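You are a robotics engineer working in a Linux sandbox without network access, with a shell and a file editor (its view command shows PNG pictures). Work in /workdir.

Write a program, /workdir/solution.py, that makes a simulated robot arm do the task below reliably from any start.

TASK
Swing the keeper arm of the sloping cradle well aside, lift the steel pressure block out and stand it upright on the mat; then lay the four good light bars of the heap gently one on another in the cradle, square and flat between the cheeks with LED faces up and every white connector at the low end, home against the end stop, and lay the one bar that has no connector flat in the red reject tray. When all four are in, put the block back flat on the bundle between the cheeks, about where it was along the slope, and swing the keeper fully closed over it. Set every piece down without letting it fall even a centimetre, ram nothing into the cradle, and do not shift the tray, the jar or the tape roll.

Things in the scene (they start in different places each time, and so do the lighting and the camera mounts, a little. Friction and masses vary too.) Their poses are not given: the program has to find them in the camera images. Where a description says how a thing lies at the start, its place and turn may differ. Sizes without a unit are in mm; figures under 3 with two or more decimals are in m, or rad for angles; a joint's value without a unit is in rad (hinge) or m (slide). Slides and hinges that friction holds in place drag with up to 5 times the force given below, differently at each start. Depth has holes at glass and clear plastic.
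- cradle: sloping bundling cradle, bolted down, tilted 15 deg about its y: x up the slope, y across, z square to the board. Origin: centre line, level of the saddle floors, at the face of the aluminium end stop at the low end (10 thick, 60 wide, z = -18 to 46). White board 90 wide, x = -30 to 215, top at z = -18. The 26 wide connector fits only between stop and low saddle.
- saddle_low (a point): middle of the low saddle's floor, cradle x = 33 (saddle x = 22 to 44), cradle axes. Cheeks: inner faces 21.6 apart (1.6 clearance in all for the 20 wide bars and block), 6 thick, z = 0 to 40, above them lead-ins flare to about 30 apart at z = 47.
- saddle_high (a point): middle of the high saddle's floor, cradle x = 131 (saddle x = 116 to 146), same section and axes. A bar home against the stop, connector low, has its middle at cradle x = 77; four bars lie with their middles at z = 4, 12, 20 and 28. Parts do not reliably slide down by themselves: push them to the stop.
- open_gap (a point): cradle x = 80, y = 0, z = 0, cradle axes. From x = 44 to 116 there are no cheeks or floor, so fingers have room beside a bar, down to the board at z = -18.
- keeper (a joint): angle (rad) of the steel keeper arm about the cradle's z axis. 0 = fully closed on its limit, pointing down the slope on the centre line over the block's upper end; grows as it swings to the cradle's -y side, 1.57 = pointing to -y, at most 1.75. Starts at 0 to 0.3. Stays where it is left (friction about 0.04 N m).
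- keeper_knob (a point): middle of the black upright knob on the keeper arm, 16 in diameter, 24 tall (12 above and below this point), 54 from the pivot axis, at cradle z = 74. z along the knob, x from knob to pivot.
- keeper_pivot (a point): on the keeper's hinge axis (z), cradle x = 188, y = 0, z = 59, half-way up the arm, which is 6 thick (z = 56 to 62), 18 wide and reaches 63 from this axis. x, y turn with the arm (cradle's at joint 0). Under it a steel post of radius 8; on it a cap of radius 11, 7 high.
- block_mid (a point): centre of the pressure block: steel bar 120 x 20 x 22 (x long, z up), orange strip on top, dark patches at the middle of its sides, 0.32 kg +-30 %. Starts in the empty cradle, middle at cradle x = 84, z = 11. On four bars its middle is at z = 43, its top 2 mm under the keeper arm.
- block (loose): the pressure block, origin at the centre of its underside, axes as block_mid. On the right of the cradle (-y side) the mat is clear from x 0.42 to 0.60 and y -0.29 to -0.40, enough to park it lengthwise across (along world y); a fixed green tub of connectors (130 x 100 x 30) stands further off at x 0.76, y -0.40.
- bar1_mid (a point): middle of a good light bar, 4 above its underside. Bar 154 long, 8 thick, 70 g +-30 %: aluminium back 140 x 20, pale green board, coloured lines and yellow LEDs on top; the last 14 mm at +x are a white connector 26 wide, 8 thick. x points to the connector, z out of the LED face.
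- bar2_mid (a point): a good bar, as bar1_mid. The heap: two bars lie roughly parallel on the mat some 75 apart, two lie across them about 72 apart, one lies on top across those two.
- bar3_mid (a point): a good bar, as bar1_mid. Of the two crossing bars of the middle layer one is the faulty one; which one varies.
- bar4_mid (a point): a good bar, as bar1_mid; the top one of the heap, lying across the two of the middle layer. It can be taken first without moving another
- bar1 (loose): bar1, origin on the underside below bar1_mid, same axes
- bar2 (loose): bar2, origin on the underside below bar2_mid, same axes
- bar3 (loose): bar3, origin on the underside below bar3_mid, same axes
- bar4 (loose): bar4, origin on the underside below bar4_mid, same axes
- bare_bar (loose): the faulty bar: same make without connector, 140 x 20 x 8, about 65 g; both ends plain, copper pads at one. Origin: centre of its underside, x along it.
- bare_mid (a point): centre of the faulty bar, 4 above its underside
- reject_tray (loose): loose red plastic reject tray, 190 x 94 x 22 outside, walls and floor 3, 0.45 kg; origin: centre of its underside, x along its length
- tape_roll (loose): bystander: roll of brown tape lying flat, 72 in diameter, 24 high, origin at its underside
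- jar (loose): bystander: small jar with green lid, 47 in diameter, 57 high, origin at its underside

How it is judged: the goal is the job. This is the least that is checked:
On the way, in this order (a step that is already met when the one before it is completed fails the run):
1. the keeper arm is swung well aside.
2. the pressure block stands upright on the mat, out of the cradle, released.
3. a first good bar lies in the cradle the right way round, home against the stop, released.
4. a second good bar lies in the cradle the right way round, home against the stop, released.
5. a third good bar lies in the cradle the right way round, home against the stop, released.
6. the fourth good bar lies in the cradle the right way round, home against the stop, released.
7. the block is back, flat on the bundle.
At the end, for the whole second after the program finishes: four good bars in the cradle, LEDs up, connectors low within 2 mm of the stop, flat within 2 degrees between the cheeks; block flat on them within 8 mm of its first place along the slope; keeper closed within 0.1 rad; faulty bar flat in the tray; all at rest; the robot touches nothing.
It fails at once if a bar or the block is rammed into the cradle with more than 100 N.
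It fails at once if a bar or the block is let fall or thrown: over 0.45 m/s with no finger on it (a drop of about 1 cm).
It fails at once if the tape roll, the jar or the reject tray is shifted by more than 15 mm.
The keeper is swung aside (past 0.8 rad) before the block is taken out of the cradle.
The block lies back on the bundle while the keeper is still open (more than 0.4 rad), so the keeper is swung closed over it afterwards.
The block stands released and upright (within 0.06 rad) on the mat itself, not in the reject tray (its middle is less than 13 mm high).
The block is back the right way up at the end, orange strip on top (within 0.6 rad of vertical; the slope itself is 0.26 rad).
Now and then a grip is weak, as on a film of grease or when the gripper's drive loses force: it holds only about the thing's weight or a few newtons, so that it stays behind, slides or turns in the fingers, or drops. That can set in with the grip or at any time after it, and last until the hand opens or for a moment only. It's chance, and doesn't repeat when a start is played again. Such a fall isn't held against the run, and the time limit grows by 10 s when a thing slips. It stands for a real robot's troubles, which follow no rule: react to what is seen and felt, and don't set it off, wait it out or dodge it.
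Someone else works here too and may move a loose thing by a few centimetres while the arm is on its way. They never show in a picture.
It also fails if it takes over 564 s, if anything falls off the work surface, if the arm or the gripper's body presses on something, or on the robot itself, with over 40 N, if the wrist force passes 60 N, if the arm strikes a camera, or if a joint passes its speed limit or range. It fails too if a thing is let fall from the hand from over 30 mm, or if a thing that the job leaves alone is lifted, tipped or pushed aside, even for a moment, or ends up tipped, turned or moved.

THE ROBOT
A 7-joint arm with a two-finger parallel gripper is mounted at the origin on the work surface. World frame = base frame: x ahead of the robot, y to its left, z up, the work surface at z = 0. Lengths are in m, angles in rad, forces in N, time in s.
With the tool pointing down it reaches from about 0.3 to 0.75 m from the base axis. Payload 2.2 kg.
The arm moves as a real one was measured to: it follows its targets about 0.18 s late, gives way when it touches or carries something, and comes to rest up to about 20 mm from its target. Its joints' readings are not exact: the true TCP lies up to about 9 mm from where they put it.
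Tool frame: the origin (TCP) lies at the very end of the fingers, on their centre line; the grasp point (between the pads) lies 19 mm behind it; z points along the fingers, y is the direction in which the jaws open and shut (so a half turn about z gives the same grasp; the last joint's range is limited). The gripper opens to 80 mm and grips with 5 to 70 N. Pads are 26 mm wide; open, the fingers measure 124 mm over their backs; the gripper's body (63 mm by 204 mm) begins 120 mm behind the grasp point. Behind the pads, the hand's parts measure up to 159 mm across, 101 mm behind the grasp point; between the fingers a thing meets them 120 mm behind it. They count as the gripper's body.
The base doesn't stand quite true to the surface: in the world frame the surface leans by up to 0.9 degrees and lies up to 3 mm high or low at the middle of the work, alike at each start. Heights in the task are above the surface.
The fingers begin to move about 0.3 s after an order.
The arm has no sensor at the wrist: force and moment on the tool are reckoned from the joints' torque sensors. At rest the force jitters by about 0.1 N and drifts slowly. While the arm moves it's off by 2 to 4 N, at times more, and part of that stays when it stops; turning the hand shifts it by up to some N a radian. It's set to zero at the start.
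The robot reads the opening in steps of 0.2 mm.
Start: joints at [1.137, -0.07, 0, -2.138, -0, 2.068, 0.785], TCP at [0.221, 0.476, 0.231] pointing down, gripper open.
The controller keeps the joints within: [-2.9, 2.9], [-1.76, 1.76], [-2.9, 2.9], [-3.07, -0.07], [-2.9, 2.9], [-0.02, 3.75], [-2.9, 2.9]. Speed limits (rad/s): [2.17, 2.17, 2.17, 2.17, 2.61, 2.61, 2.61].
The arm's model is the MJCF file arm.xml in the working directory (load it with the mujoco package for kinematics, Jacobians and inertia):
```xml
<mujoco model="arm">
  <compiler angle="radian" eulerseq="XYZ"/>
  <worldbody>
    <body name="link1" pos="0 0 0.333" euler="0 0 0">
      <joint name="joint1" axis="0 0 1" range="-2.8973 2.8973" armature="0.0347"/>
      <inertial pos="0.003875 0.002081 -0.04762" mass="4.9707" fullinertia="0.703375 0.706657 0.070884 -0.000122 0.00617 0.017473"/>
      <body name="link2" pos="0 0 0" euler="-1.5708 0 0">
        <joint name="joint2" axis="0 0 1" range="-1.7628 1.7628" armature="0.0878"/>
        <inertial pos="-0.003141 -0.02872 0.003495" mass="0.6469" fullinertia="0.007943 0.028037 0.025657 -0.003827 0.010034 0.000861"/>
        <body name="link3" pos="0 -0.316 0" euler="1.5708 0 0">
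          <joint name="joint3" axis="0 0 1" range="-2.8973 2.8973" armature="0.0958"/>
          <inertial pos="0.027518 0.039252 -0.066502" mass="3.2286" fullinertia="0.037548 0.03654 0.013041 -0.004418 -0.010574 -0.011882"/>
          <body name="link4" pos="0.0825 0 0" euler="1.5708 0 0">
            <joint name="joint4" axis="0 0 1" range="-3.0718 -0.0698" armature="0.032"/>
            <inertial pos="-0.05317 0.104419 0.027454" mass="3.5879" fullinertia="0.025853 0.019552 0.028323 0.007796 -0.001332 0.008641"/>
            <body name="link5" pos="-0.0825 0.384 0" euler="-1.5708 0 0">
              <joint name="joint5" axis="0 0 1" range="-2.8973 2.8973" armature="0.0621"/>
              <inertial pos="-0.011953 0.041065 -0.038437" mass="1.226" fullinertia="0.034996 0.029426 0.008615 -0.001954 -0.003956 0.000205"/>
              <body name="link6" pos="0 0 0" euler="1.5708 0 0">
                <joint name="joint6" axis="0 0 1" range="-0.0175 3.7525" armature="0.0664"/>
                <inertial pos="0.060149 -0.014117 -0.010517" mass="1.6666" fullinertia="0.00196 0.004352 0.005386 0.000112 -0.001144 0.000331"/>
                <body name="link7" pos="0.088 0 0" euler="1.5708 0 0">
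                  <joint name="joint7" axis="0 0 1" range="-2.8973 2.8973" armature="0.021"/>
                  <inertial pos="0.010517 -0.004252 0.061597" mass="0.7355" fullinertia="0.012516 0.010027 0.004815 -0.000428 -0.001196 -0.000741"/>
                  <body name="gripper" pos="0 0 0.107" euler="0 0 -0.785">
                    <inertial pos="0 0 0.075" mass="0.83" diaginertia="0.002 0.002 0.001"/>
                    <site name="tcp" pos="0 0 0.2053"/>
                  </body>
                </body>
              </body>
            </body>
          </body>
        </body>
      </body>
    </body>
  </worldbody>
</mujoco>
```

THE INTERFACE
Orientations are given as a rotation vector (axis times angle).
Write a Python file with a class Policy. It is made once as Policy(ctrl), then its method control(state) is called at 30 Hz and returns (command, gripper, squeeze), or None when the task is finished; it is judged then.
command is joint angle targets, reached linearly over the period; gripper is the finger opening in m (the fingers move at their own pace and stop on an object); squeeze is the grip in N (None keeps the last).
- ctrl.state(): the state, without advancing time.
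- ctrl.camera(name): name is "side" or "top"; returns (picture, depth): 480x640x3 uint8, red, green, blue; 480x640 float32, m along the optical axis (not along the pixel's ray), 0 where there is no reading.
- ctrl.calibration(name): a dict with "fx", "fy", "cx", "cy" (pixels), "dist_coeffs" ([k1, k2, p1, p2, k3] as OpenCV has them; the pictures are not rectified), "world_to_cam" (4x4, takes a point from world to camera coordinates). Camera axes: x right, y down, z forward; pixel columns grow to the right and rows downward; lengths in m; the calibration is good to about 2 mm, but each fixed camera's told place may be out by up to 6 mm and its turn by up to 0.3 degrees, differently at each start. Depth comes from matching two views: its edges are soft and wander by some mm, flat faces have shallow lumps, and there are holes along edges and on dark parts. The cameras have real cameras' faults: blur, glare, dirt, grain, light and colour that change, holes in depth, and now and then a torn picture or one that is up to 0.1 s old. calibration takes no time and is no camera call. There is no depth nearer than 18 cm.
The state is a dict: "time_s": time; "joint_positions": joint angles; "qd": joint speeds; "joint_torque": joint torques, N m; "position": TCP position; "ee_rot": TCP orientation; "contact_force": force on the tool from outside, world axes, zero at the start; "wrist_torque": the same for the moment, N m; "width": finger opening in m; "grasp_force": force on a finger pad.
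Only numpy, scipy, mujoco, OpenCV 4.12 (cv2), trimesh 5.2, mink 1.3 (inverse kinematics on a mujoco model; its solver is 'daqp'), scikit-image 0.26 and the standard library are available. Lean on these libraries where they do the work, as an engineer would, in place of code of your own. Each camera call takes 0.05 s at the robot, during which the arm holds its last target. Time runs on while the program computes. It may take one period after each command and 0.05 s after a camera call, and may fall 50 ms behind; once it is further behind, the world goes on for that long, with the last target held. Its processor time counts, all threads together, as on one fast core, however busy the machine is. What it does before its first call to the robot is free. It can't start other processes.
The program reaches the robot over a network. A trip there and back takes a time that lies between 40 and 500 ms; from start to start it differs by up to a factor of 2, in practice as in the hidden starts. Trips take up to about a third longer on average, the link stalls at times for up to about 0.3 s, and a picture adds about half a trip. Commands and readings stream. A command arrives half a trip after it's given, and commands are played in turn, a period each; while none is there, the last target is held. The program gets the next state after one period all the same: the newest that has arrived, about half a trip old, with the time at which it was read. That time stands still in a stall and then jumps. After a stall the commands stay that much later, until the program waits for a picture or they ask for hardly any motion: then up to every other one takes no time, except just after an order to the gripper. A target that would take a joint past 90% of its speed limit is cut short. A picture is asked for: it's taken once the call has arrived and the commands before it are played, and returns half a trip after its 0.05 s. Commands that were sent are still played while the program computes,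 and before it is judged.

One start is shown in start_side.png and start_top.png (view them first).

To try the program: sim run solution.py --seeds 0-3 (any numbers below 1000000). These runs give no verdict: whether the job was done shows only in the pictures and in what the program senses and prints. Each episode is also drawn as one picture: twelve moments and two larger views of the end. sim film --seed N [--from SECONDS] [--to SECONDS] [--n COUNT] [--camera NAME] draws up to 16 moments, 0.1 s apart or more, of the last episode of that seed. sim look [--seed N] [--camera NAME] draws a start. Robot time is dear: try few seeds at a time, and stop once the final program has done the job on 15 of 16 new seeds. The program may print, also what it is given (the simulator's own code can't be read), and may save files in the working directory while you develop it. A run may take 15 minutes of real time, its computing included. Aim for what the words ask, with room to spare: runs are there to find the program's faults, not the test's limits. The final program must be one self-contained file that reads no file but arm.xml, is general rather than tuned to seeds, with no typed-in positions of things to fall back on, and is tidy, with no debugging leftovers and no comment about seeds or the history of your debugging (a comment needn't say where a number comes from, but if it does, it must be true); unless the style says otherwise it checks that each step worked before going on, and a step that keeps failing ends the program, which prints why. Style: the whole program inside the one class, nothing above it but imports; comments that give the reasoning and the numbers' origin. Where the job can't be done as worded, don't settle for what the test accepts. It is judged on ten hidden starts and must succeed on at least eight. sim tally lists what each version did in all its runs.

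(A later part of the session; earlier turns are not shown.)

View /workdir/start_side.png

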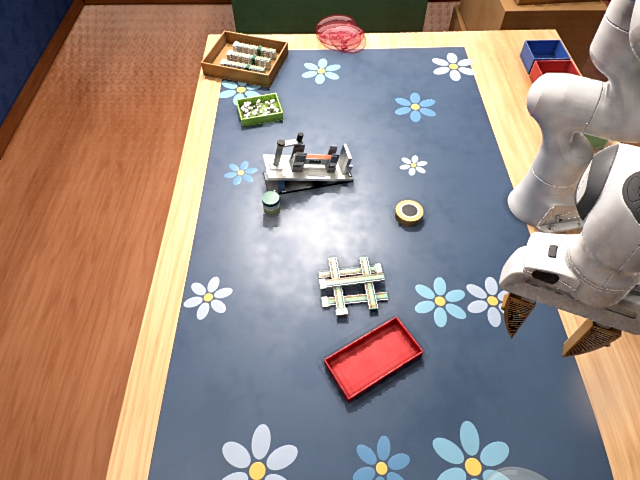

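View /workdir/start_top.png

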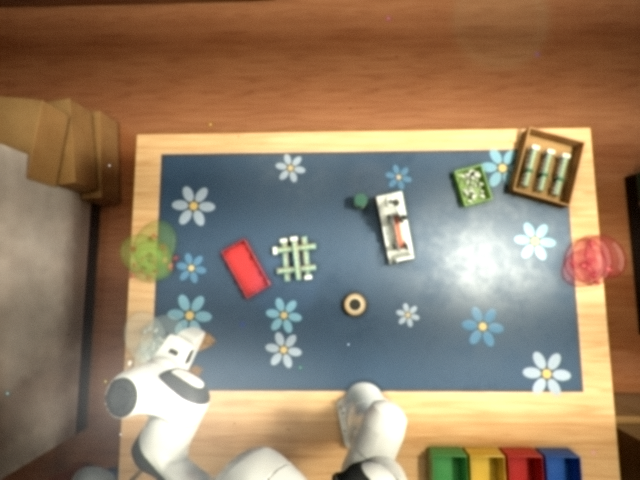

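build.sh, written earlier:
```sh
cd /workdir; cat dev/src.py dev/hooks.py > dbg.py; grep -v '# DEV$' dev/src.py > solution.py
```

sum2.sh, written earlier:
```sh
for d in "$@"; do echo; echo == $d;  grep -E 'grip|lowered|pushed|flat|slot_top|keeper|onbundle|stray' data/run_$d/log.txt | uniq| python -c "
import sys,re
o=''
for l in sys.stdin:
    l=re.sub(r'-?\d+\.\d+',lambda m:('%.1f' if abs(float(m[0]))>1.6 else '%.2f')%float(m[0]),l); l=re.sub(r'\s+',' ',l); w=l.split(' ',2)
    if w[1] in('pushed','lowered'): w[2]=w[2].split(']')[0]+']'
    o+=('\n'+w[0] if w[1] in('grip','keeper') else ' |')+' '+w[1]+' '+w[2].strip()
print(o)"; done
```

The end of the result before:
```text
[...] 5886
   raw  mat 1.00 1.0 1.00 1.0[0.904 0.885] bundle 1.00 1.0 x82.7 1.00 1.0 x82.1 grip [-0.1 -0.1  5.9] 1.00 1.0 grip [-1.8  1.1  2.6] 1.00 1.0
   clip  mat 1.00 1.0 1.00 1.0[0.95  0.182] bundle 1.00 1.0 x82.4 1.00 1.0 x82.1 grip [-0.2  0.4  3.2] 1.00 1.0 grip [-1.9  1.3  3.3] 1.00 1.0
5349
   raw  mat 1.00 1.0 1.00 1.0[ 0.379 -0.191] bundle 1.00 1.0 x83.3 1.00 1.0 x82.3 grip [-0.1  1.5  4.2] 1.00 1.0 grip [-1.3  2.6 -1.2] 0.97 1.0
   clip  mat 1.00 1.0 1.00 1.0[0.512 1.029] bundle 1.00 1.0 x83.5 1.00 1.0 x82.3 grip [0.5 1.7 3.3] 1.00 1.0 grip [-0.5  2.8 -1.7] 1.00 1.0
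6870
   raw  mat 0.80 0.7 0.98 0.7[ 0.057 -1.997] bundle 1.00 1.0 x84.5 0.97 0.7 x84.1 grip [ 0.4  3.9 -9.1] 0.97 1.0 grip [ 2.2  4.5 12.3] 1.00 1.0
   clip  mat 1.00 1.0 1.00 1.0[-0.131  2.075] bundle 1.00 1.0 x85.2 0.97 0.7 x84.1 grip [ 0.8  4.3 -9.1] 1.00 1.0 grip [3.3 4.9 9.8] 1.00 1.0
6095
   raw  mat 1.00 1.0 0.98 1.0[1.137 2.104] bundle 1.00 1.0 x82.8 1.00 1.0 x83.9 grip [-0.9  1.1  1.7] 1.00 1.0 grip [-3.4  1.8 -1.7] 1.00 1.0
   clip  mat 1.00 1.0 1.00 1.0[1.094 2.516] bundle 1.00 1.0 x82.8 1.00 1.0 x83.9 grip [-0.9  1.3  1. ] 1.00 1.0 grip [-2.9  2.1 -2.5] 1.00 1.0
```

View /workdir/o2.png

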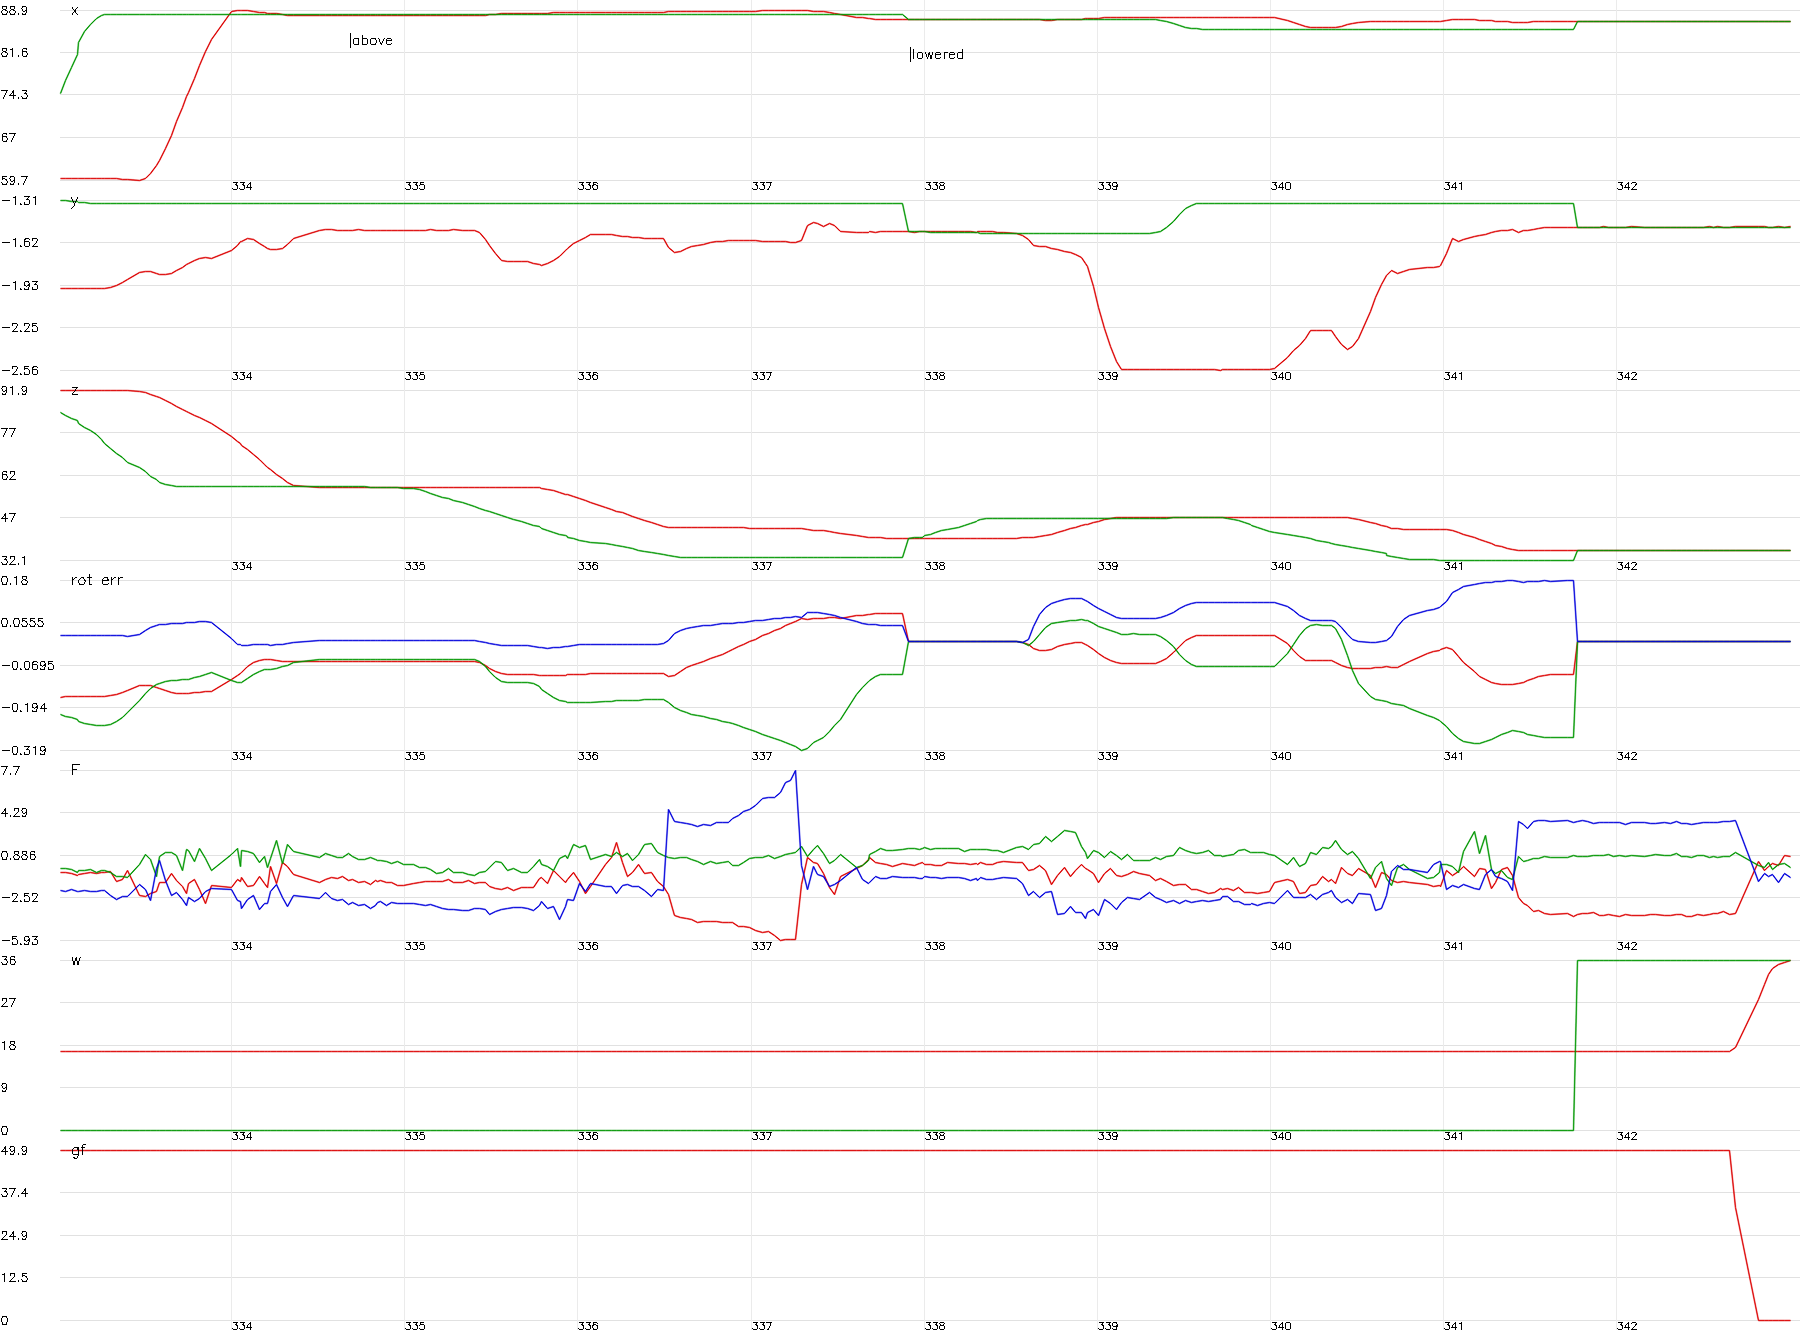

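```bash
cd /workdir && cat > /tmp/e.py <<'E'
from dev.ed import *
F='dev/src.py'
between(F,"            # Aiming 3 mm too deep","            if self.held.unsure and self.piece_in",'''            caught = self.pressed(5)
            for _ in range(3):  # a piece may snag on a cheek's edge, slip past it, and be stopped short
                # Aiming 3 mm too deep leaves the soft arm pressing with some 3 N. Speeds are low because
                # the arm runs on for the whole lag, at about 1 N per mm, before a catch is known.
                yield from self.glide((self.carrying(T, (x, y, min(0.006, self.piece_in(T)[2]))), 0.02),
                                      (self.carrying(T, (x, y, -0.003)), 0.012), until=self.pressed(6))
                yield from self.rest()
                self.note("lowered", self.piece_in(T) * 1000, T[:3, :3].T @ self.force())  # DEV
                self.adopt_pose()
                if self.piece_in(T)[2] < within or caught():
                    break
''')
sub(F,("in_cradle=in_cradle, image=self.orange,","in_cradle=in_cradle, image=self.only_orange,"),
("""    def outline(self, cam""",'''    def only_orange(self, view):
        """Without the step from blue to white, which would pass for the edge of a strip that glare has bleached."""
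        return np.maximum(self.orange(view), 0)

    def outline(self, cam'''),
("""        fit = self.fit_piece(self.scene.side, block)
        along = self.apply(np.linalg.inv(self.slot), fit.pose[:3, 3])[0]
        self.note("onbundle", along, self.block_x, fit.support, fit=fit)  # DEV
""","""        fits = self.locate(block)
        along = self.apply(np.linalg.inv(self.slot), block.pose[:3, 3])[0]
        self.note("onbundle", along * 1000, self.block_x * 1000, fits[0].support, fits[1].support, fit=fits[0])  # DEV
"""),
("return block if fit.support > 0.4 else None","return block if max(fit.support for fit in fits) > 0.4 else None"),
("abs(fit.x[1]) < 0.0045","abs(fit.x[1]) < 0.005"),
("np.linalg.norm(place - self.doubted) < 0.003","np.linalg.norm(place - self.doubted) < 0.008"),
("or np.linalg.norm(fit.x[:2]) > 0.005)","or np.linalg.norm(fit.x[:2]) > 0.006)"),
("""        for _ in range(5):
            block = self.find_block() or""","""        for _ in range(6):
            block = self.find_block() or"""),
("""        aims = np.array([(0, 0), (2.5, 0), (-2.5, 0), (0, 1.5), (0, -1.5), (5, 0), (-5, 0)]) / 1000
""","""        # A connector can catch on the stop or on the low saddle; the block can only catch at its sides.
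        lengthwise = [(2.5, 0), (-2.5, 0), (5, 0), (-5, 0)] if self.held.good else []
        aims = np.array([(0, 0), *lengthwise, (0, 1), (0, -1), (0, 2), (0, -2)]) / 1000
"""),
)
E
python - < /tmp/e.py; sh dev/build.sh; python dev/dry.py 1 2>&1 | tail -4; awk 'length>120{print FILENAME":"FNR": "length}' solution.py; sim run dbg.py --seeds 31-34 2>&1 | grep -v '    fr '
```

```text
False None
Done.
fr [0.519 0.747 0.731 0.926 0.813 0.626 0.405] bias [ 0.23  -0.125  0.081  0.515 -0.067  0.074 -0.131]
635.5000000000796 1.5816019480402976
seed 31: ran (342.26 s, 7.38 s of it while the program computed)
  peaks (forces smoothed over 0.04 s; joint_speed as a share of its limit): {'wrist_N': 11.04, 'joint_speed': 0.62}
  printed:
    ID 4973
    At 227 s: the bar was not felt to meet the stop.
    Done.
seed 32: ran (310.86 s, 7.4 s of it while the program computed)
  peaks (forces smoothed over 0.04 s; joint_speed as a share of its limit): {'wrist_N': 9.06, 'joint_speed': 0.68}
  printed:
    ID 4180
    At 176 s: the grip feels weak; gripping again.
    Done.
seed 33: ran (339.0 s, 10.1 s of it while the program computed)
  peaks (forces smoothed over 0.04 s; joint_speed as a share of its limit): {'wrist_N': 9.04, 'joint_speed': 0.68}
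  printed:
    ID 4013
    At 111 s: the piece slipped out of the fingers.
    Done.
seed 34: ran (273.84 s, 8.16 s of it while the program computed)
  peaks (forces smoothed over 0.04 s; joint_speed as a share of its limit): {'wrist_N': 8.29, 'joint_speed': 0.7}
  printed:
    ID 2575
    Done.
seed 31 drawn, picture: /workdir/pics/film_66_31.png
seed 32 drawn, picture: /workdir/pics/film_66_32.png
seed 33 drawn, picture: /workdir/pics/film_66_33.png
seed 34 drawn, picture: /workdir/pics/film_66_34.png
4 run
```

```bash
cd /workdir && sh dev/sum2.sh 4973 4180 4013 2575; grep -E 'pushed' data/run_4973/log.txt; grep -v -e face data/run_4013/log.txt | awk '$1>90 && $1<150' | cut -c1-130; python dev/ends.py 4973 4180 4013 2575 7492
```

View /workdir/o.png

```text

== 4973
 | slot_top 0.08 21.0
39.2 keeper 0.15 0.20 0.89
49.8 keeper hand [181.6 -53.2 66.6] [-5.5 -0.90 -0.43]
57.6 keeper 1.38 1.41 1
78.7 grip [ 0.85 1.48 -1.16] 0.70 1 | lowered [-0.47 -0.23 -0.39]
114.7 grip [-2.4 -0.50 -3.5] 0.81 0.80 | lowered [-1.9 -0.27 -0.34] | pushed 5 [ 2.9 -0.54 -0.50] | pushed 9 [ 3.4 -0.60 -0.62] | slot_top 0.08 7.0 | lowered [ 0.27 -0.01 0.50]
178.5 grip [-2.3 -1.33 13.9] 0.82 0.80 | lowered [-2.0 -0.13 -0.37] | pushed 5 [ 2.4 -0.27 -0.57 ] | pushed 9 [ 3.3 -0.32 -0.67] | pushed 13 [ 3.7 -0.38 -0.79] | slot_top 0.08 14.0
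212.6 grip [-1.33 2.0 22.2] 0.73 1 | grip2 [-1.9 -1.8 22.6] 0.70 1 | lowered [-1.7 -0.35 0.54] | flattened [-2.1 -0.38 -3.6] | pushed 5 [14.3 -1.06 -9.1] | slot_top 0.08 22.4 | pushed 5 [ 0.41 0.18 -0.15] | pushed 9 [ 0.83 0.09 -0.34] | slot_top 0.08 23.5
271.9 grip [-3.0 -2.0 26.7] 0.74 0.80 | lowered [-1.7 -0.11 -0.45] | pushed 5 [ 2.2 -0.07 -0.64] | pushed 9 [ 3.7 -0.18 -0.86] | pushed 13 [ 4.1 -0.23 -0.98 ] | slot_top 0.08 31.4
307.4 grip [4.8 1.7 0.31] 0.61 0 | grip2 [ 4.7 -1.7 6.4] 0.63 1 | lowered [ 0.22 -0.22 -1.8] | flattened [ 0.71 -0.31 -1.9] | slot_top 0.08 53.1 | onbundle 83.8 84.8 0.97 0.87
322.5 keeper 1.41 1.41 1
332.9 keeper hand [136.4 1.7 65.9] [-3.9 -8.1 0.53]
340.5 keeper -0.04 -0.01 0.94 | slot_top 0.08 53.1

== 4180
 | slot_top 0.08 20.3
40.5 keeper 0.07 0.10 1
50.1 keeper hand [183.8 -53.2 67.1] [-3.5 -0.27 -0.25]
57.6 keeper 1.45 1.44 1
78.2 grip [-0.17 0.84 -4.3 ] 1 1 | lowered [ 0.67 -0.40 -0.47 ]
110.2 grip [-1.25 0.14 10.7] 0.89 1 | lowered [-1.8 -0.44 -0.32 ] | pushed 5 [ 1.32 -0.31 -0.32] | pushed 9 [ 1.8 -0.41 -0.52] | slot_top 0.08 8.3
144.1 grip [-1.05 1.13 9.8] 0.90 1 | grip2 [-1.39 -0.96 9.9] 0.90 1 | lowered [-2.0 -0.35 -1.45] | flattened [-2.1 -0.37 -1.7] | pushed 5 [ 0.93 -0.14 -1.7] | pushed 9 [ 1.32 -0.22 -1.9] | slot_top 0.08 15.3 | lowered [-0.02 0.22 0.09]
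214.4 grip [-0.12 0.43 -5.6] 0.85 1 | lowered [-1.9 -0.23 -0.32] | pushed 5 [ 0.26 0.20 -0.30] | pushed 9 [ 0.71 0.10 -0.49] | slot_top 0.08 23.9
246.0 grip [-0.44 0.69 6.3] 0.85 1 | lowered [-1.7 -0.20 -0.41 ] | pushed 5 [ 1.10 -0.28 -0.40] | pushed 9 [ 1.56 -0.38 -0.60] | slot_top 0.08 32.6
276.3 grip [-0.15 1.54 -0.44] 1 1 | lowered [ 1.31 -0.31 -0.14] | slot_top 0.08 56 | onbundle 82.0 83.8 1 1
291.0 keeper 1.44 1.44 1
301.8 keeper hand [135.7 2.8 66.4] [-4.9 -7.5 -0.82]
309.1 keeper -0.04 -0.01 1 | slot_top 0.08 55.6

== 4013
 | slot_top 0.08 20.5
43.1 keeper 0.18 0.23 1
56.1 keeper hand [186.3 -54.0 66.8] [-2.8 -1.11 -1.59]
63.9 keeper 1.48 1.51 0.94
84.8 grip [-1.54 0.61 1.9] 1 1 | lowered [ 1.10 -0.25 -0.42] | slot_top 0.08 -17.3 | slot_top 0.06 -15.6 | slot_top 0.08 -17.3 | slot_top 0.10 -17.9
137.1 grip [-0.89 -0.74 3.7] 0.85 0.80 | lowered [-1.8 0.13 -0.05] | pushed 5 [ 2.0 0.04 -0.13] | pushed 9 [ 2.4 -0.02 -0.30] | slot_top 0.08 8.0 | lowered [ 0.56 -1.02 0.16]
198.3 grip [ 2.5 -0.29 -56.2] 0.81 0.80 | lowered [-1.7 0.35 0.85] | pushed 5 [1.8 0.03 0.74] | pushed 9 [ 2.3 -0.04 0.60] | slot_top 0.08 16.1
234.4 grip [-0.97 -0.33 -4.8] 0.72 0.80 | lowered [-1.6 0.16 -0.05] | pushed 5 [ 2.1 -0.06 -0.21 ] | pushed 9 [ 2.5 -0.12 -0.39] | slot_top 0.08 24.3
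269.0 grip [-0.77 -1.00 9.3] 0.87 1 | lowered [-1.8 0.36 -0.13] | pushed 5 [ 2.1 0.13 -0.22 ] | pushed 9 [ 2.6 0.05 -0.37] | slot_top 0.08 32.9
303.4 grip [-3.3 1.7 -3.8 ] 1 1 | lowered [-0.72 0.58 0.23] | slot_top 0.08 56.2 | onbundle 83.3 82.5 1 1
318.2 keeper 1.48 1.51 0.94
329.7 keeper hand [136.3 2.2 67.0] [-2.4 -6.0 -0.42]
337.2 keeper -0.07 -0.01 0.89 | slot_top 0.08 55.6

== 2575
 | slot_top 0.08 21.3
37.7 keeper -0.03 -0.01 0.95
48.0 keeper hand [184.7 -54.5 66.8 ] [-1.8 0.30 -1.59]
54.5 keeper 1.50 1.48 0.90
74.5 grip [0.68 2.3 5.0 ] 0.89 1 | lowered [-0.14 -0.76 -0.43]
103.6 grip [-0.36 -2.5 -6.4] 0.63 1 | lowered [-1.9 -0.09 -0.57] | pushed 5 [ 2.6 -0.00 -1.14] | pushed 9 [ 2.9 -0.07 -1.26] | slot_top 0.08 6.2 | lowered [-0.45 0.45 -0.37]
157.0 grip [-1.29 -2.1 13.6] 0.68 1 | lowered [-1.7 -0.13 -0.18] | pushed 5 [ 0.93 0.06 -0.17] | pushed 9 [ 1.26 -0.04 -0.32] | slot_top 0.08 14.7
187.3 grip [-0.17 -1.7 -1.9] 0.69 1 | grip2 [ 0.52 1.36 -2.4] 0.68 1 | lowered [-2.1 -0.17 0.39] | flattened [-2.3 -0.21 0.15] | pushed 5 [-0.34 -0.01 0.17] | pushed 9 [-0.12 -0.10 0.07] | slot_top 0.08 22.4
216.7 grip [ 0.30 -1.31 4.7] 0.69 1 | lowered [-1.49 -0.27 -0.20] | pushed 5 [ 0.92 -0.63 -0.19] | pushed 9 [ 1.28 -0.75 -0.36] | slot_top 0.08 31.2
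244.6 grip [1.41 2.9 6.9] 0.87 1 | lowered [ 0.80 -0.36 -0.42] | slot_top 0.08 54.2 | onbundle 82.4 84.7 1 0.98
256.1 keeper 1.52 1.48 0.90
266.3 keeper hand [136.3 1.17 66.2] [-0.21 -4.0 1.43]
272.2 keeper -0.05 -0.02 0.95 | slot_top 0.08 54.3
126.6 pushed 5 [ 2.875 -0.544 -0.499] [-2.641  1.328  3.699] 30
127.6 pushed 9 [ 3.42  -0.597 -0.619] [-5.186  0.71   6.275] 30
187.7 pushed 5 [ 2.389 -0.268 -0.57 ] [-0.043  1.167  4.899] 30.01
188.7 pushed 9 [ 3.34  -0.323 -0.673] [-3.288  2.416  6.794] 30.01
189.8 pushed 13 [ 3.652 -0.377 -0.787] [-7.897  2.545  6.803] 30.01
224.5 pushed 5 [14.291 -1.056 -9.095] [0.165 2.127 0.561] 1.842
243.3 pushed 5 [ 0.413  0.183 -0.154] [-3.739 -0.776  1.446] 30
244.4 pushed 9 [ 0.828  0.086 -0.338] [-7.448 -0.081  2.96 ] 30
282.4 pushed 5 [ 2.17  -0.073 -0.644] [-2.186  1.676  3.225] 30.01
283.5 pushed 9 [ 3.71  -0.181 -0.864] [-5.685  1.846  4.561] 30.02
284.6 pushed 13 [ 4.116 -0.225 -0.98 ] [-9.553  1.892  4.811] 30.02
92.8 lowered [ 1.101 -0.254 -0.418] [ 0.731  0.77  -1.119]
101.4 block [ 0.409 -0.355  0.   ] [ 0.408 -0.362  0.019] [1. 1. 1. 1.]
101.4 findtray [0.479 0.311 0.   ] 1
101.4 bar True [0.534 0.152 0.016] -0.1867 0.02244 [5.036 2.853 1.525] [0.788 1.    0.798 1.   ]
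101.4 room 0 0.04
106.4 hover [-0.163 -0.349 -8.459] 0.7238 1
109.1 down [-0.289  0.213  0.889] 0
110.4 closed [-0.292  0.217  0.889] 0.01739 29.99
110.4 show [0.025 0.    0.088] 6.16
120.6 slot_top 0.08 -17.26
120.6 slot_top 0.08 -17.26
120.6 slot_top 0.064 -15.56
120.6 slot_top 0.08 -17.26
120.6 slot_top 0.096 -17.92
120.6 findtray [0.479 0.311 0.   ] 1
120.6 bar True [0.534 0.152 0.016] -0.1821 0.02262 [4.99  2.626 1.486] [0.771 1.    0.798 1.   ]
120.6 room 0 0.04
126.2 hover [-0.248 -0.186 -5.449] 0.6881 1
129.0 down [-0.146  0.025  0.932] 0
130.3 closed [-0.146  0.028  0.933] 0.01537 30
130.3 show [0.025 0.    0.088] 8.137
137.1 grip [-0.889 -0.74   3.651] 0.8462 0.8
140.0 above [-2.337  0.21  54.776] [-0.608  0.632 -0.128]
144.5 lowered [-1.824  0.132 -0.051] [1.892 1.195 2.816]
146.4 pushed 5 [ 1.989  0.036 -0.126] [-2.217  0.043  0.941] 30
147.5 pushed 9 [ 2.399 -0.016 -0.302] [-6.317  0.429  2.04 ] 30
```

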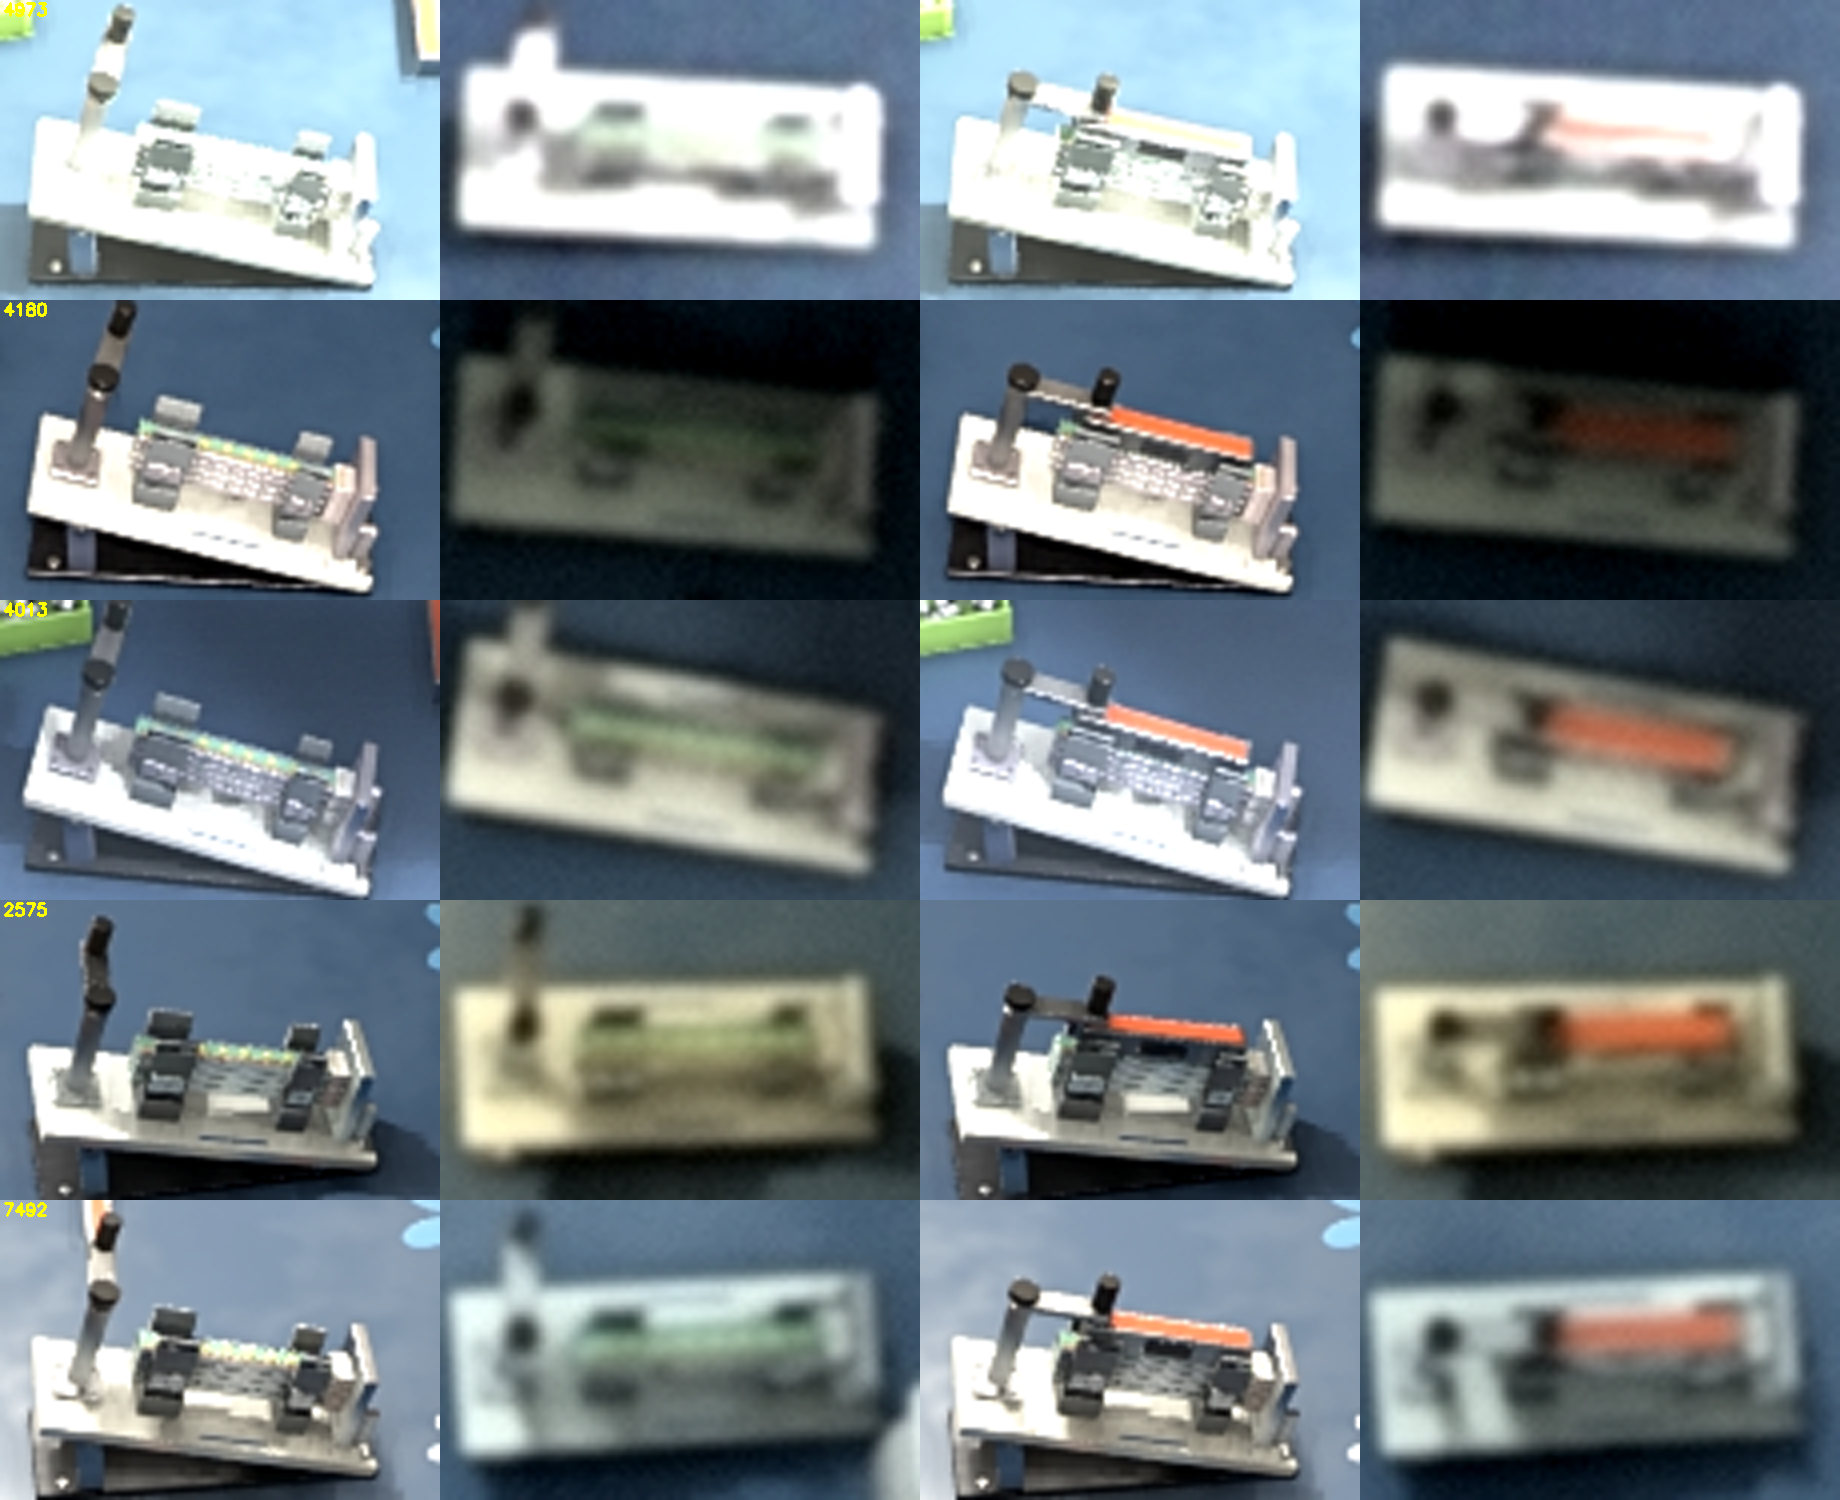

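```bash
cd /workdir && cat > /tmp/e.py <<'E'
from dev.ed import *
sub('dev/src.py',("""        yield from self.release()
        if not stalled or now > 0.011:
""","""        # Tips that have slid below the bar may have pinched the one beneath, which is home already.
        too_deep = self.apply(np.linalg.inv(home), self.hand()[:3, 3])[2] < -0.0012
        yield from self.release()
        if not stalled or now > 0.011 or too_deep:
"""))
E
python - < /tmp/e.py; sh dev/build.sh; md5sum solution.py; sim run solution.py --seeds 35-38 2>&1;  sim run solution.py --seeds 39-42 2>&1
```

```text
d3d9b725af6705700f6837848a47ad59  solution.py
seed 35: ran (375.23 s, 9.33 s of it while the program computed)
  peaks (forces smoothed over 0.04 s; joint_speed as a share of its limit): {'wrist_N': 12.31, 'joint_speed': 0.69}
  printed:
    At 199 s: the bar sticks short of the stop.
    Done.
seed 36: ran (342.27 s, 10.47 s of it while the program computed)
  peaks (forces smoothed over 0.04 s; joint_speed as a share of its limit): {'wrist_N': 8.88, 'joint_speed': 0.62}
  printed:
    At 138 s: the wrist cannot turn this bar round in one go.
    At 139 s: the piece slipped out of the fingers.
    At 157 s: the wrist cannot turn this bar round in one go.
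    Done.
seed 37: ran (310.27 s, 8.8 s of it while the program computed)
  peaks (forces smoothed over 0.04 s; joint_speed as a share of its limit): {'wrist_N': 7.7, 'joint_speed': 0.63}
  printed:
    At 101 s: the grip feels weak; gripping again.
    At 135 s: the piece slipped out of the fingers.
    Done.
seed 38: ran (323.94 s, 8.91 s of it while the program computed)
  peaks (forces smoothed over 0.04 s; joint_speed as a share of its limit): {'wrist_N': 8.55, 'joint_speed': 0.65}
  printed:
    At 164 s: the wrist cannot turn this bar round in one go.
    Done.
seed 35 drawn, picture: /workdir/pics/film_70_35.png
seed 36 drawn, picture: /workdir/pics/film_70_36.png
seed 37 drawn, picture: /workdir/pics/film_70_37.png
seed 38 drawn, picture: /workdir/pics/film_70_38.png
4 run
seed 39: ran (341.33 s, 9.52 s of it while the program computed)
  peaks (forces smoothed over 0.04 s; joint_speed as a share of its limit): {'wrist_N': 11.22, 'joint_speed': 0.68}
  printed:
    At 67 s: the grip feels weak; gripping again.
    At 109 s: the piece is not where it was seen.
    At 228 s: the grip feels weak; gripping again.
    Done.
seed 40: ran (340.02 s, 8.4 s of it while the program computed)
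  peaks (forces smoothed over 0.04 s; joint_speed as a share of its limit): {'wrist_N': 11.58, 'joint_speed': 0.68}
  printed:
    At 266 s: the bar was not felt to meet the stop.
    Done.
seed 41: ran (314.97 s, 8.34 s of it while the program computed)
  peaks (forces smoothed over 0.04 s; joint_speed as a share of its limit): {'wrist_N': 7.75, 'joint_speed': 0.63}
  printed:
    Done.
seed 42: ran (338.57 s, 8.77 s of it while the program computed)
  peaks (forces smoothed over 0.04 s; joint_speed as a share of its limit): {'wrist_N': 9.64, 'joint_speed': 0.68}
  printed:
    At 66 s: the grip feels weak; gripping again.
    At 70 s: the piece slipped out of the fingers.
    Done.
seed 39 drawn, picture: /workdir/pics/film_74_39.png
seed 40 drawn, picture: /workdir/pics/film_74_40.png
seed 41 drawn, picture: /workdir/pics/film_74_41.png
seed 42 drawn, picture: /workdir/pics/film_74_42.png
4 run
```

```bash
cd /workdir && sim run solution.py --seeds 43-46 2>&1;  sim run solution.py --seeds 47-50 2>&1; sim tally | tail -4; python -c "
import cv2;print(cv2.imread('pics/part_1_30.png').shape, cv2.imread('pics/film_74_42.png').shape)"
```

```text
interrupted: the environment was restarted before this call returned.
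```

Call bash:
```json
{"restart": true}
```

```bash
cd /workdir; md5sum solution.py; python -c "
import ast;t=ast.parse(open('solution.py').read());print([type(n).__name__ for n in t.body])"; grep -n -i -E 'note|dbg|seed|# DEV' solution.py; awk 'length>120' solution.py | wc -l; timeout 40 sim tally | tail -9; ls -lt pics | head -14; for j in $(ls -td /tmp/bash_jobs.*/* | head -5); do echo "-- $j"; grep -A12 -E '^seed (4[3-9]|50): ran' $j/stdout 2>/dev/null | head -80; done
```

```text
d3d9b725af6705700f6837848a47ad59  solution.py
['Import', 'ImportFrom', 'Import', 'Import', 'Import', 'Import', 'ImportFrom', 'ImportFrom', 'ImportFrom', 'ClassDef']
0
version 8, cap.py: 16 runs, on seeds 8-23; peak wrist force 0 N, highest fall 0 mm, largest shift of a thing to be left alone 0 mm
version 9, dbg.py: 4 runs, on seeds 8,11-12,16; peak wrist force 11 N, highest fall 0 mm, largest shift of a thing to be left alone 0 mm
version 10, dbg.py: 4 runs, on seeds 11-12,16,19; peak wrist force 12 N, highest fall 0 mm, largest shift of a thing to be left alone 0 mm
version 11, dbg.py: 8 runs, on seeds 9,13-15,18,20-22; peak wrist force 14 N, highest fall 0 mm, largest shift of a thing to be left alone 0 mm
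version 12, drop.py: 4 runs, on seeds 13-14,19,22; peak wrist force 11 N, highest fall 83 mm, largest shift of a thing to be left alone 0 mm
version 13, solution.py: 8 runs, on seeds 24-31; peak wrist force 11 N, highest fall 0 mm, largest shift of a thing to be left alone 0 mm
version 14, dbg.py: 2 runs, on seeds 30-31; peak wrist force 12 N, highest fall 0 mm, largest shift of a thing to be left alone 0 mm
version 15, dbg.py: 4 runs, on seeds 31-34; peak wrist force 11 N, highest fall 0 mm, largest shift of a thing to be left alone 0 mm
version 16, solution.py as it stands: 12 runs, on seeds 35-46; peak wrist force 12 N, highest fall 0 mm, largest shift of a thing to be left alone 0 mm
total 95936
-rw-r--r-- 1 agent agent 1771345 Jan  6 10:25 film_74_42.png
-rw-r--r-- 1 agent agent 1784923 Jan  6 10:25 film_74_41.png
-rw-r--r-- 1 agent agent 1827757 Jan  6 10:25 film_74_40.png
-rw-r--r-- 1 agent agent 1777303 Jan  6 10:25 film_74_39.png
-rw-r--r-- 1 agent agent 1804763 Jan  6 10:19 film_70_38.png
-rw-r--r-- 1 agent agent 1806069 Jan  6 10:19 film_70_37.png
-rw-r--r-- 1 agent agent 1766345 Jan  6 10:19 film_70_36.png
-rw-r--r-- 1 agent agent 1809043 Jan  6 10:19 film_70_35.png
-rw-r--r-- 1 agent agent 1815027 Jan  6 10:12 film_66_34.png
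-rw-r--r-- 1 agent agent 1823329 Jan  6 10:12 film_66_33.png
-rw-r--r-- 1 agent agent 1804054 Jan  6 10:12 film_66_32.png
-rw-r--r-- 1 agent agent 1831668 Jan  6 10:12 film_66_31.png
-rw-r--r-- 1 agent agent 1828899 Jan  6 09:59 film_62_31.png
-- /tmp/bash_jobs.1000/f387817f2f87
-- /tmp/bash_jobs.1000/1c5790dfa933
seed 43: ran (280.42 s, 8.07 s of it while the program computed)
  peaks (forces smoothed over 0.04 s; joint_speed as a share of its limit): {'wrist_N': 9.17, 'joint_speed': 0.61}
  printed:
    Done.
seed 44: ran (315.92 s, 7.9 s of it while the program computed)
  peaks (forces smoothed over 0.04 s; joint_speed as a share of its limit): {'wrist_N': 9.62, 'joint_speed': 0.7}
  printed:
    At 70 s: the grip feels weak; gripping again.
    Done.
seed 45: ran (315.85 s, 7.9 s of it while the program computed)
  peaks (forces smoothed over 0.04 s; joint_speed as a share of its limit): {'wrist_N': 9.42, 'joint_speed': 0.7}
  printed:
    Done.
seed 46: ran (315.26 s, 7.9 s of it while the program computed)
  peaks (forces smoothed over 0.04 s; joint_speed as a share of its limit): {'wrist_N': 9.06, 'joint_speed': 0.68}
  printed:
    Done.
```

```bash
cd /workdir && (timeout 560 sim run solution.py --seeds 47-50 > last.txt 2>&1 &) ; cat > dev/m.py <<'E'
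import cv2,sys,glob,numpy as np
ims=[]
for s in sys.argv[1:]:
    f=sorted(glob.glob(f'pics/film_*_{s}.png'))
    if f: a=cv2.imread(f[-1])[675:,600:]
    else: a=cv2.resize(cv2.imread(sorted(glob.glob(f'pics/part_*_{s}.png'))[-1]),(600,450),interpolation=cv2.INTER_AREA)
    z=cv2.resize(a[125:235,235:385],None,fx=4,fy=4,interpolation=cv2.INTER_CUBIC)
    im=np.hstack([z,cv2.resize(a[90:450,170:480],(379,440))]).copy(); cv2.putText(im,s,(5,25),0,.9,(0,255,255),2); ims.append(im)
cv2.imwrite('o.png',np.vstack([np.hstack(ims[i:i+2]) for i in range(0,len(ims),2)]))
E
python dev/m.py 35 36 37 38 39 40 41 42
```

View /workdir/o.png

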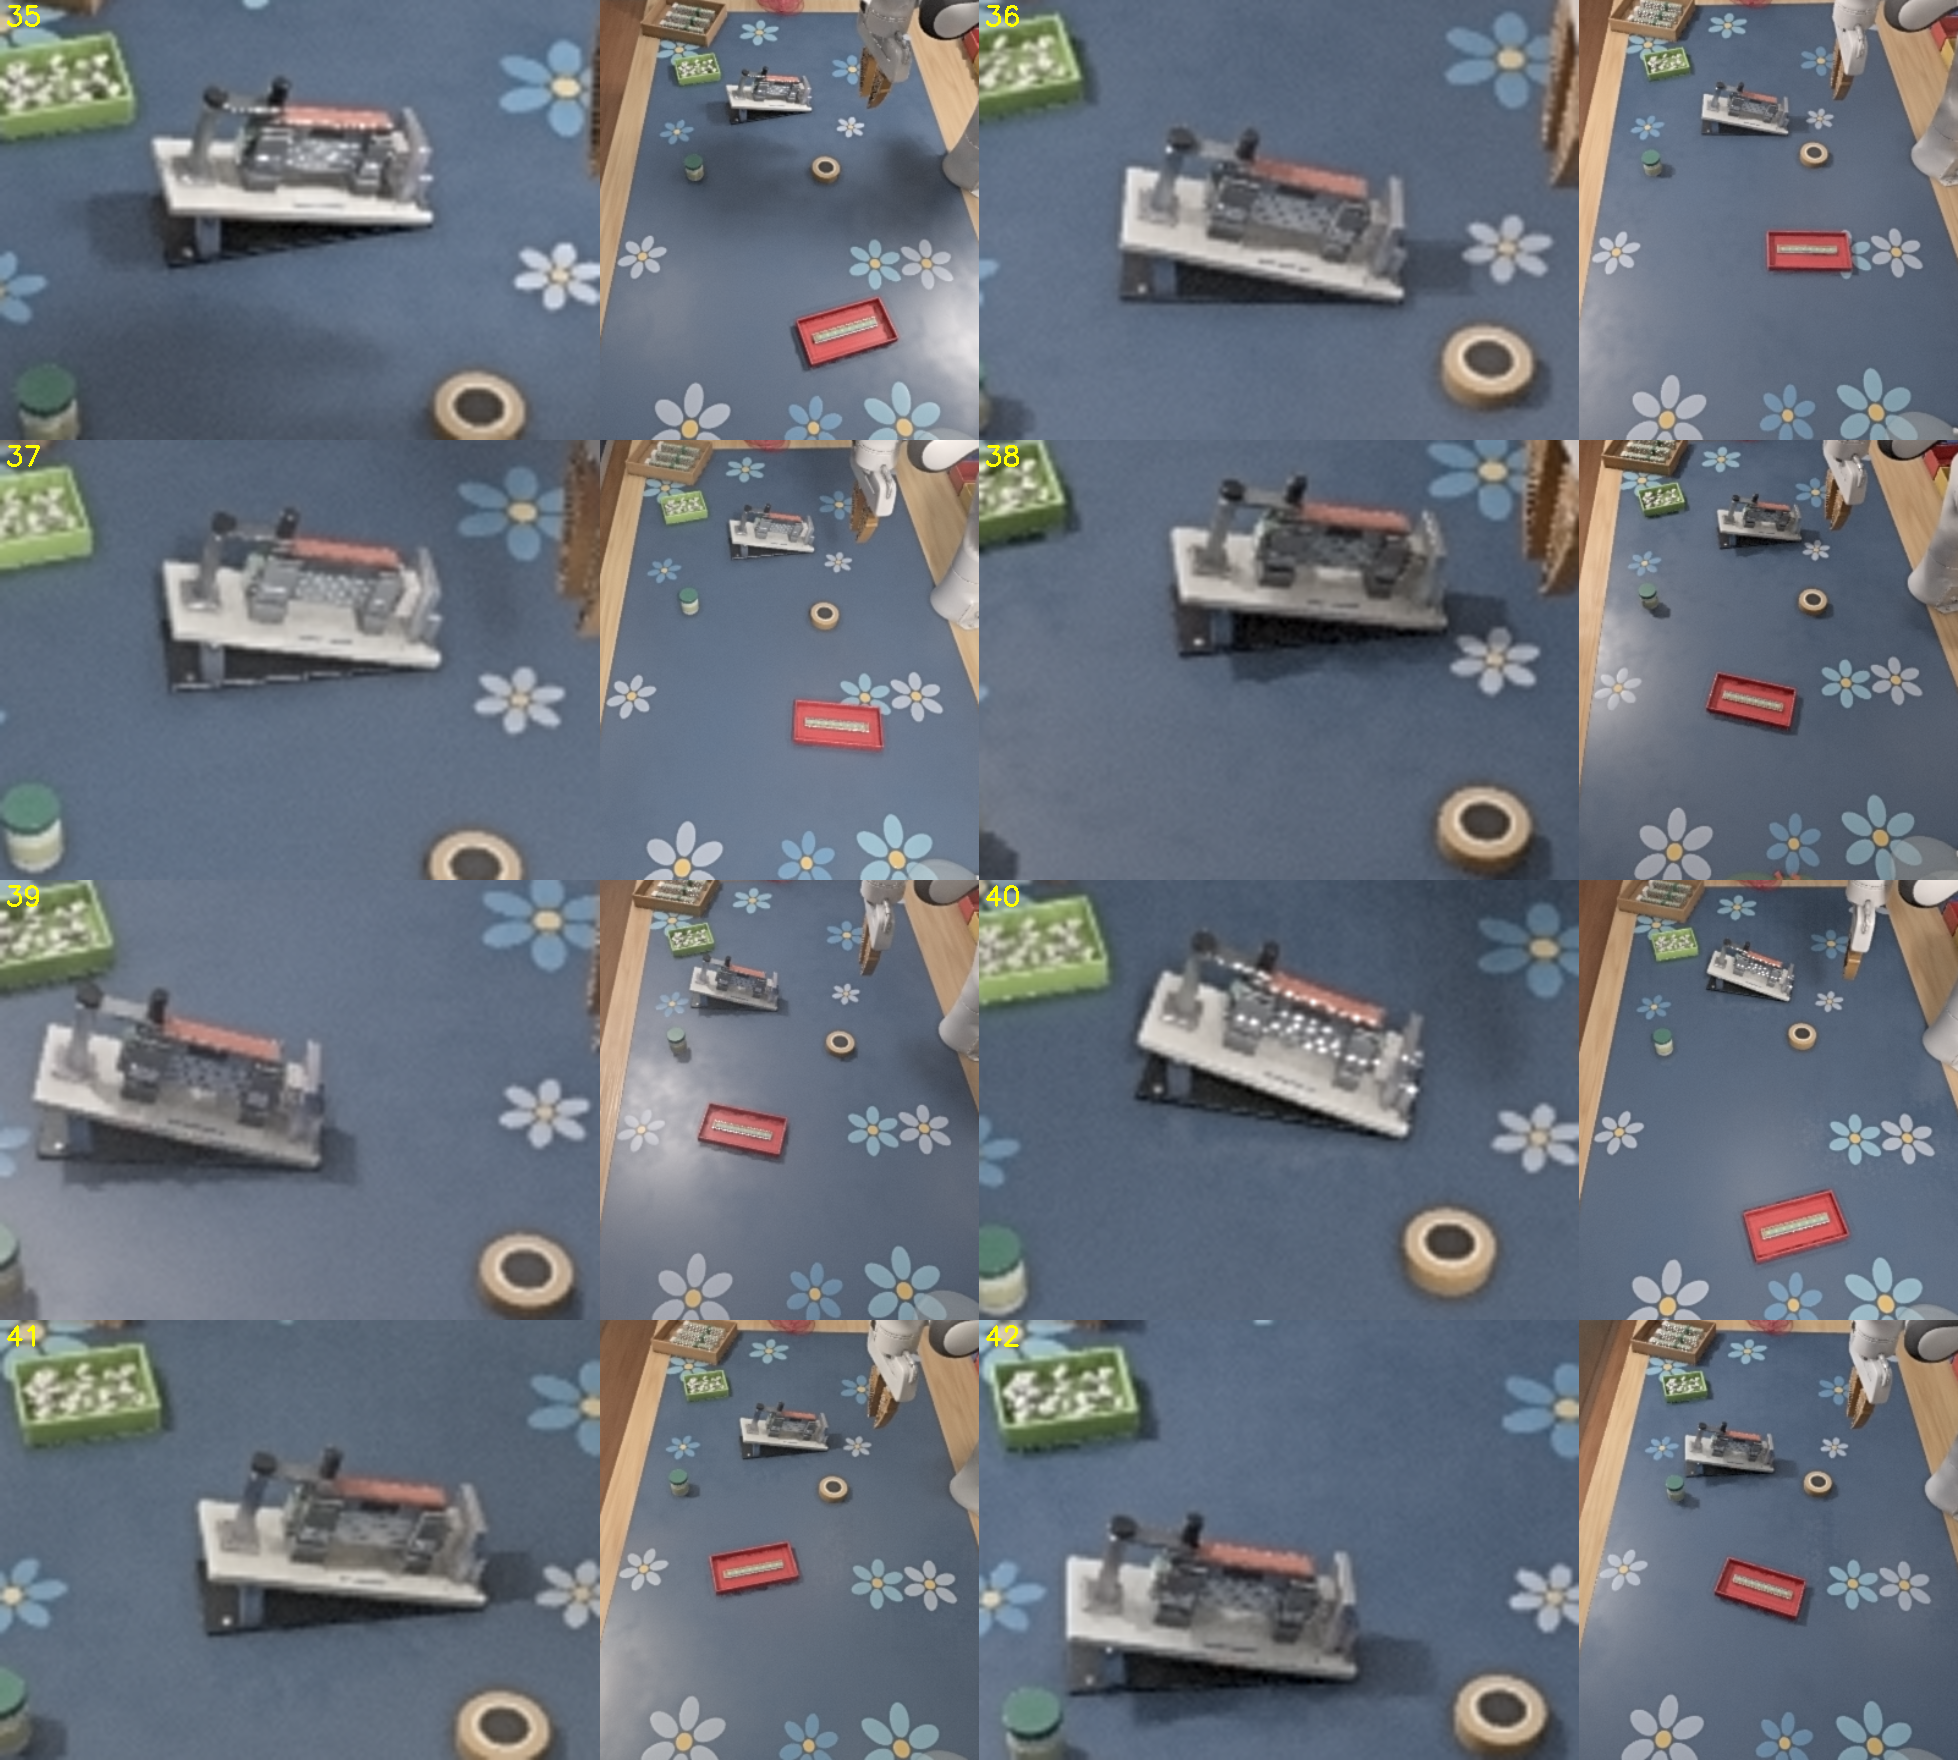

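```bash
cd /workdir && for i in $(seq 100); do grep -q '^4 run' last.txt && break; pgrep -f 'seeds 47-50' >/dev/null || break; sleep 5; done; cat last.txt; for p in 43:280 44:315.5 45:315.5 46:315; do timeout 15 sim film --seed ${p%:*} --from ${p#*:} --n 1 --camera side; done; ls -t pics | head -8; timeout 15 sim tally | tail -1
```

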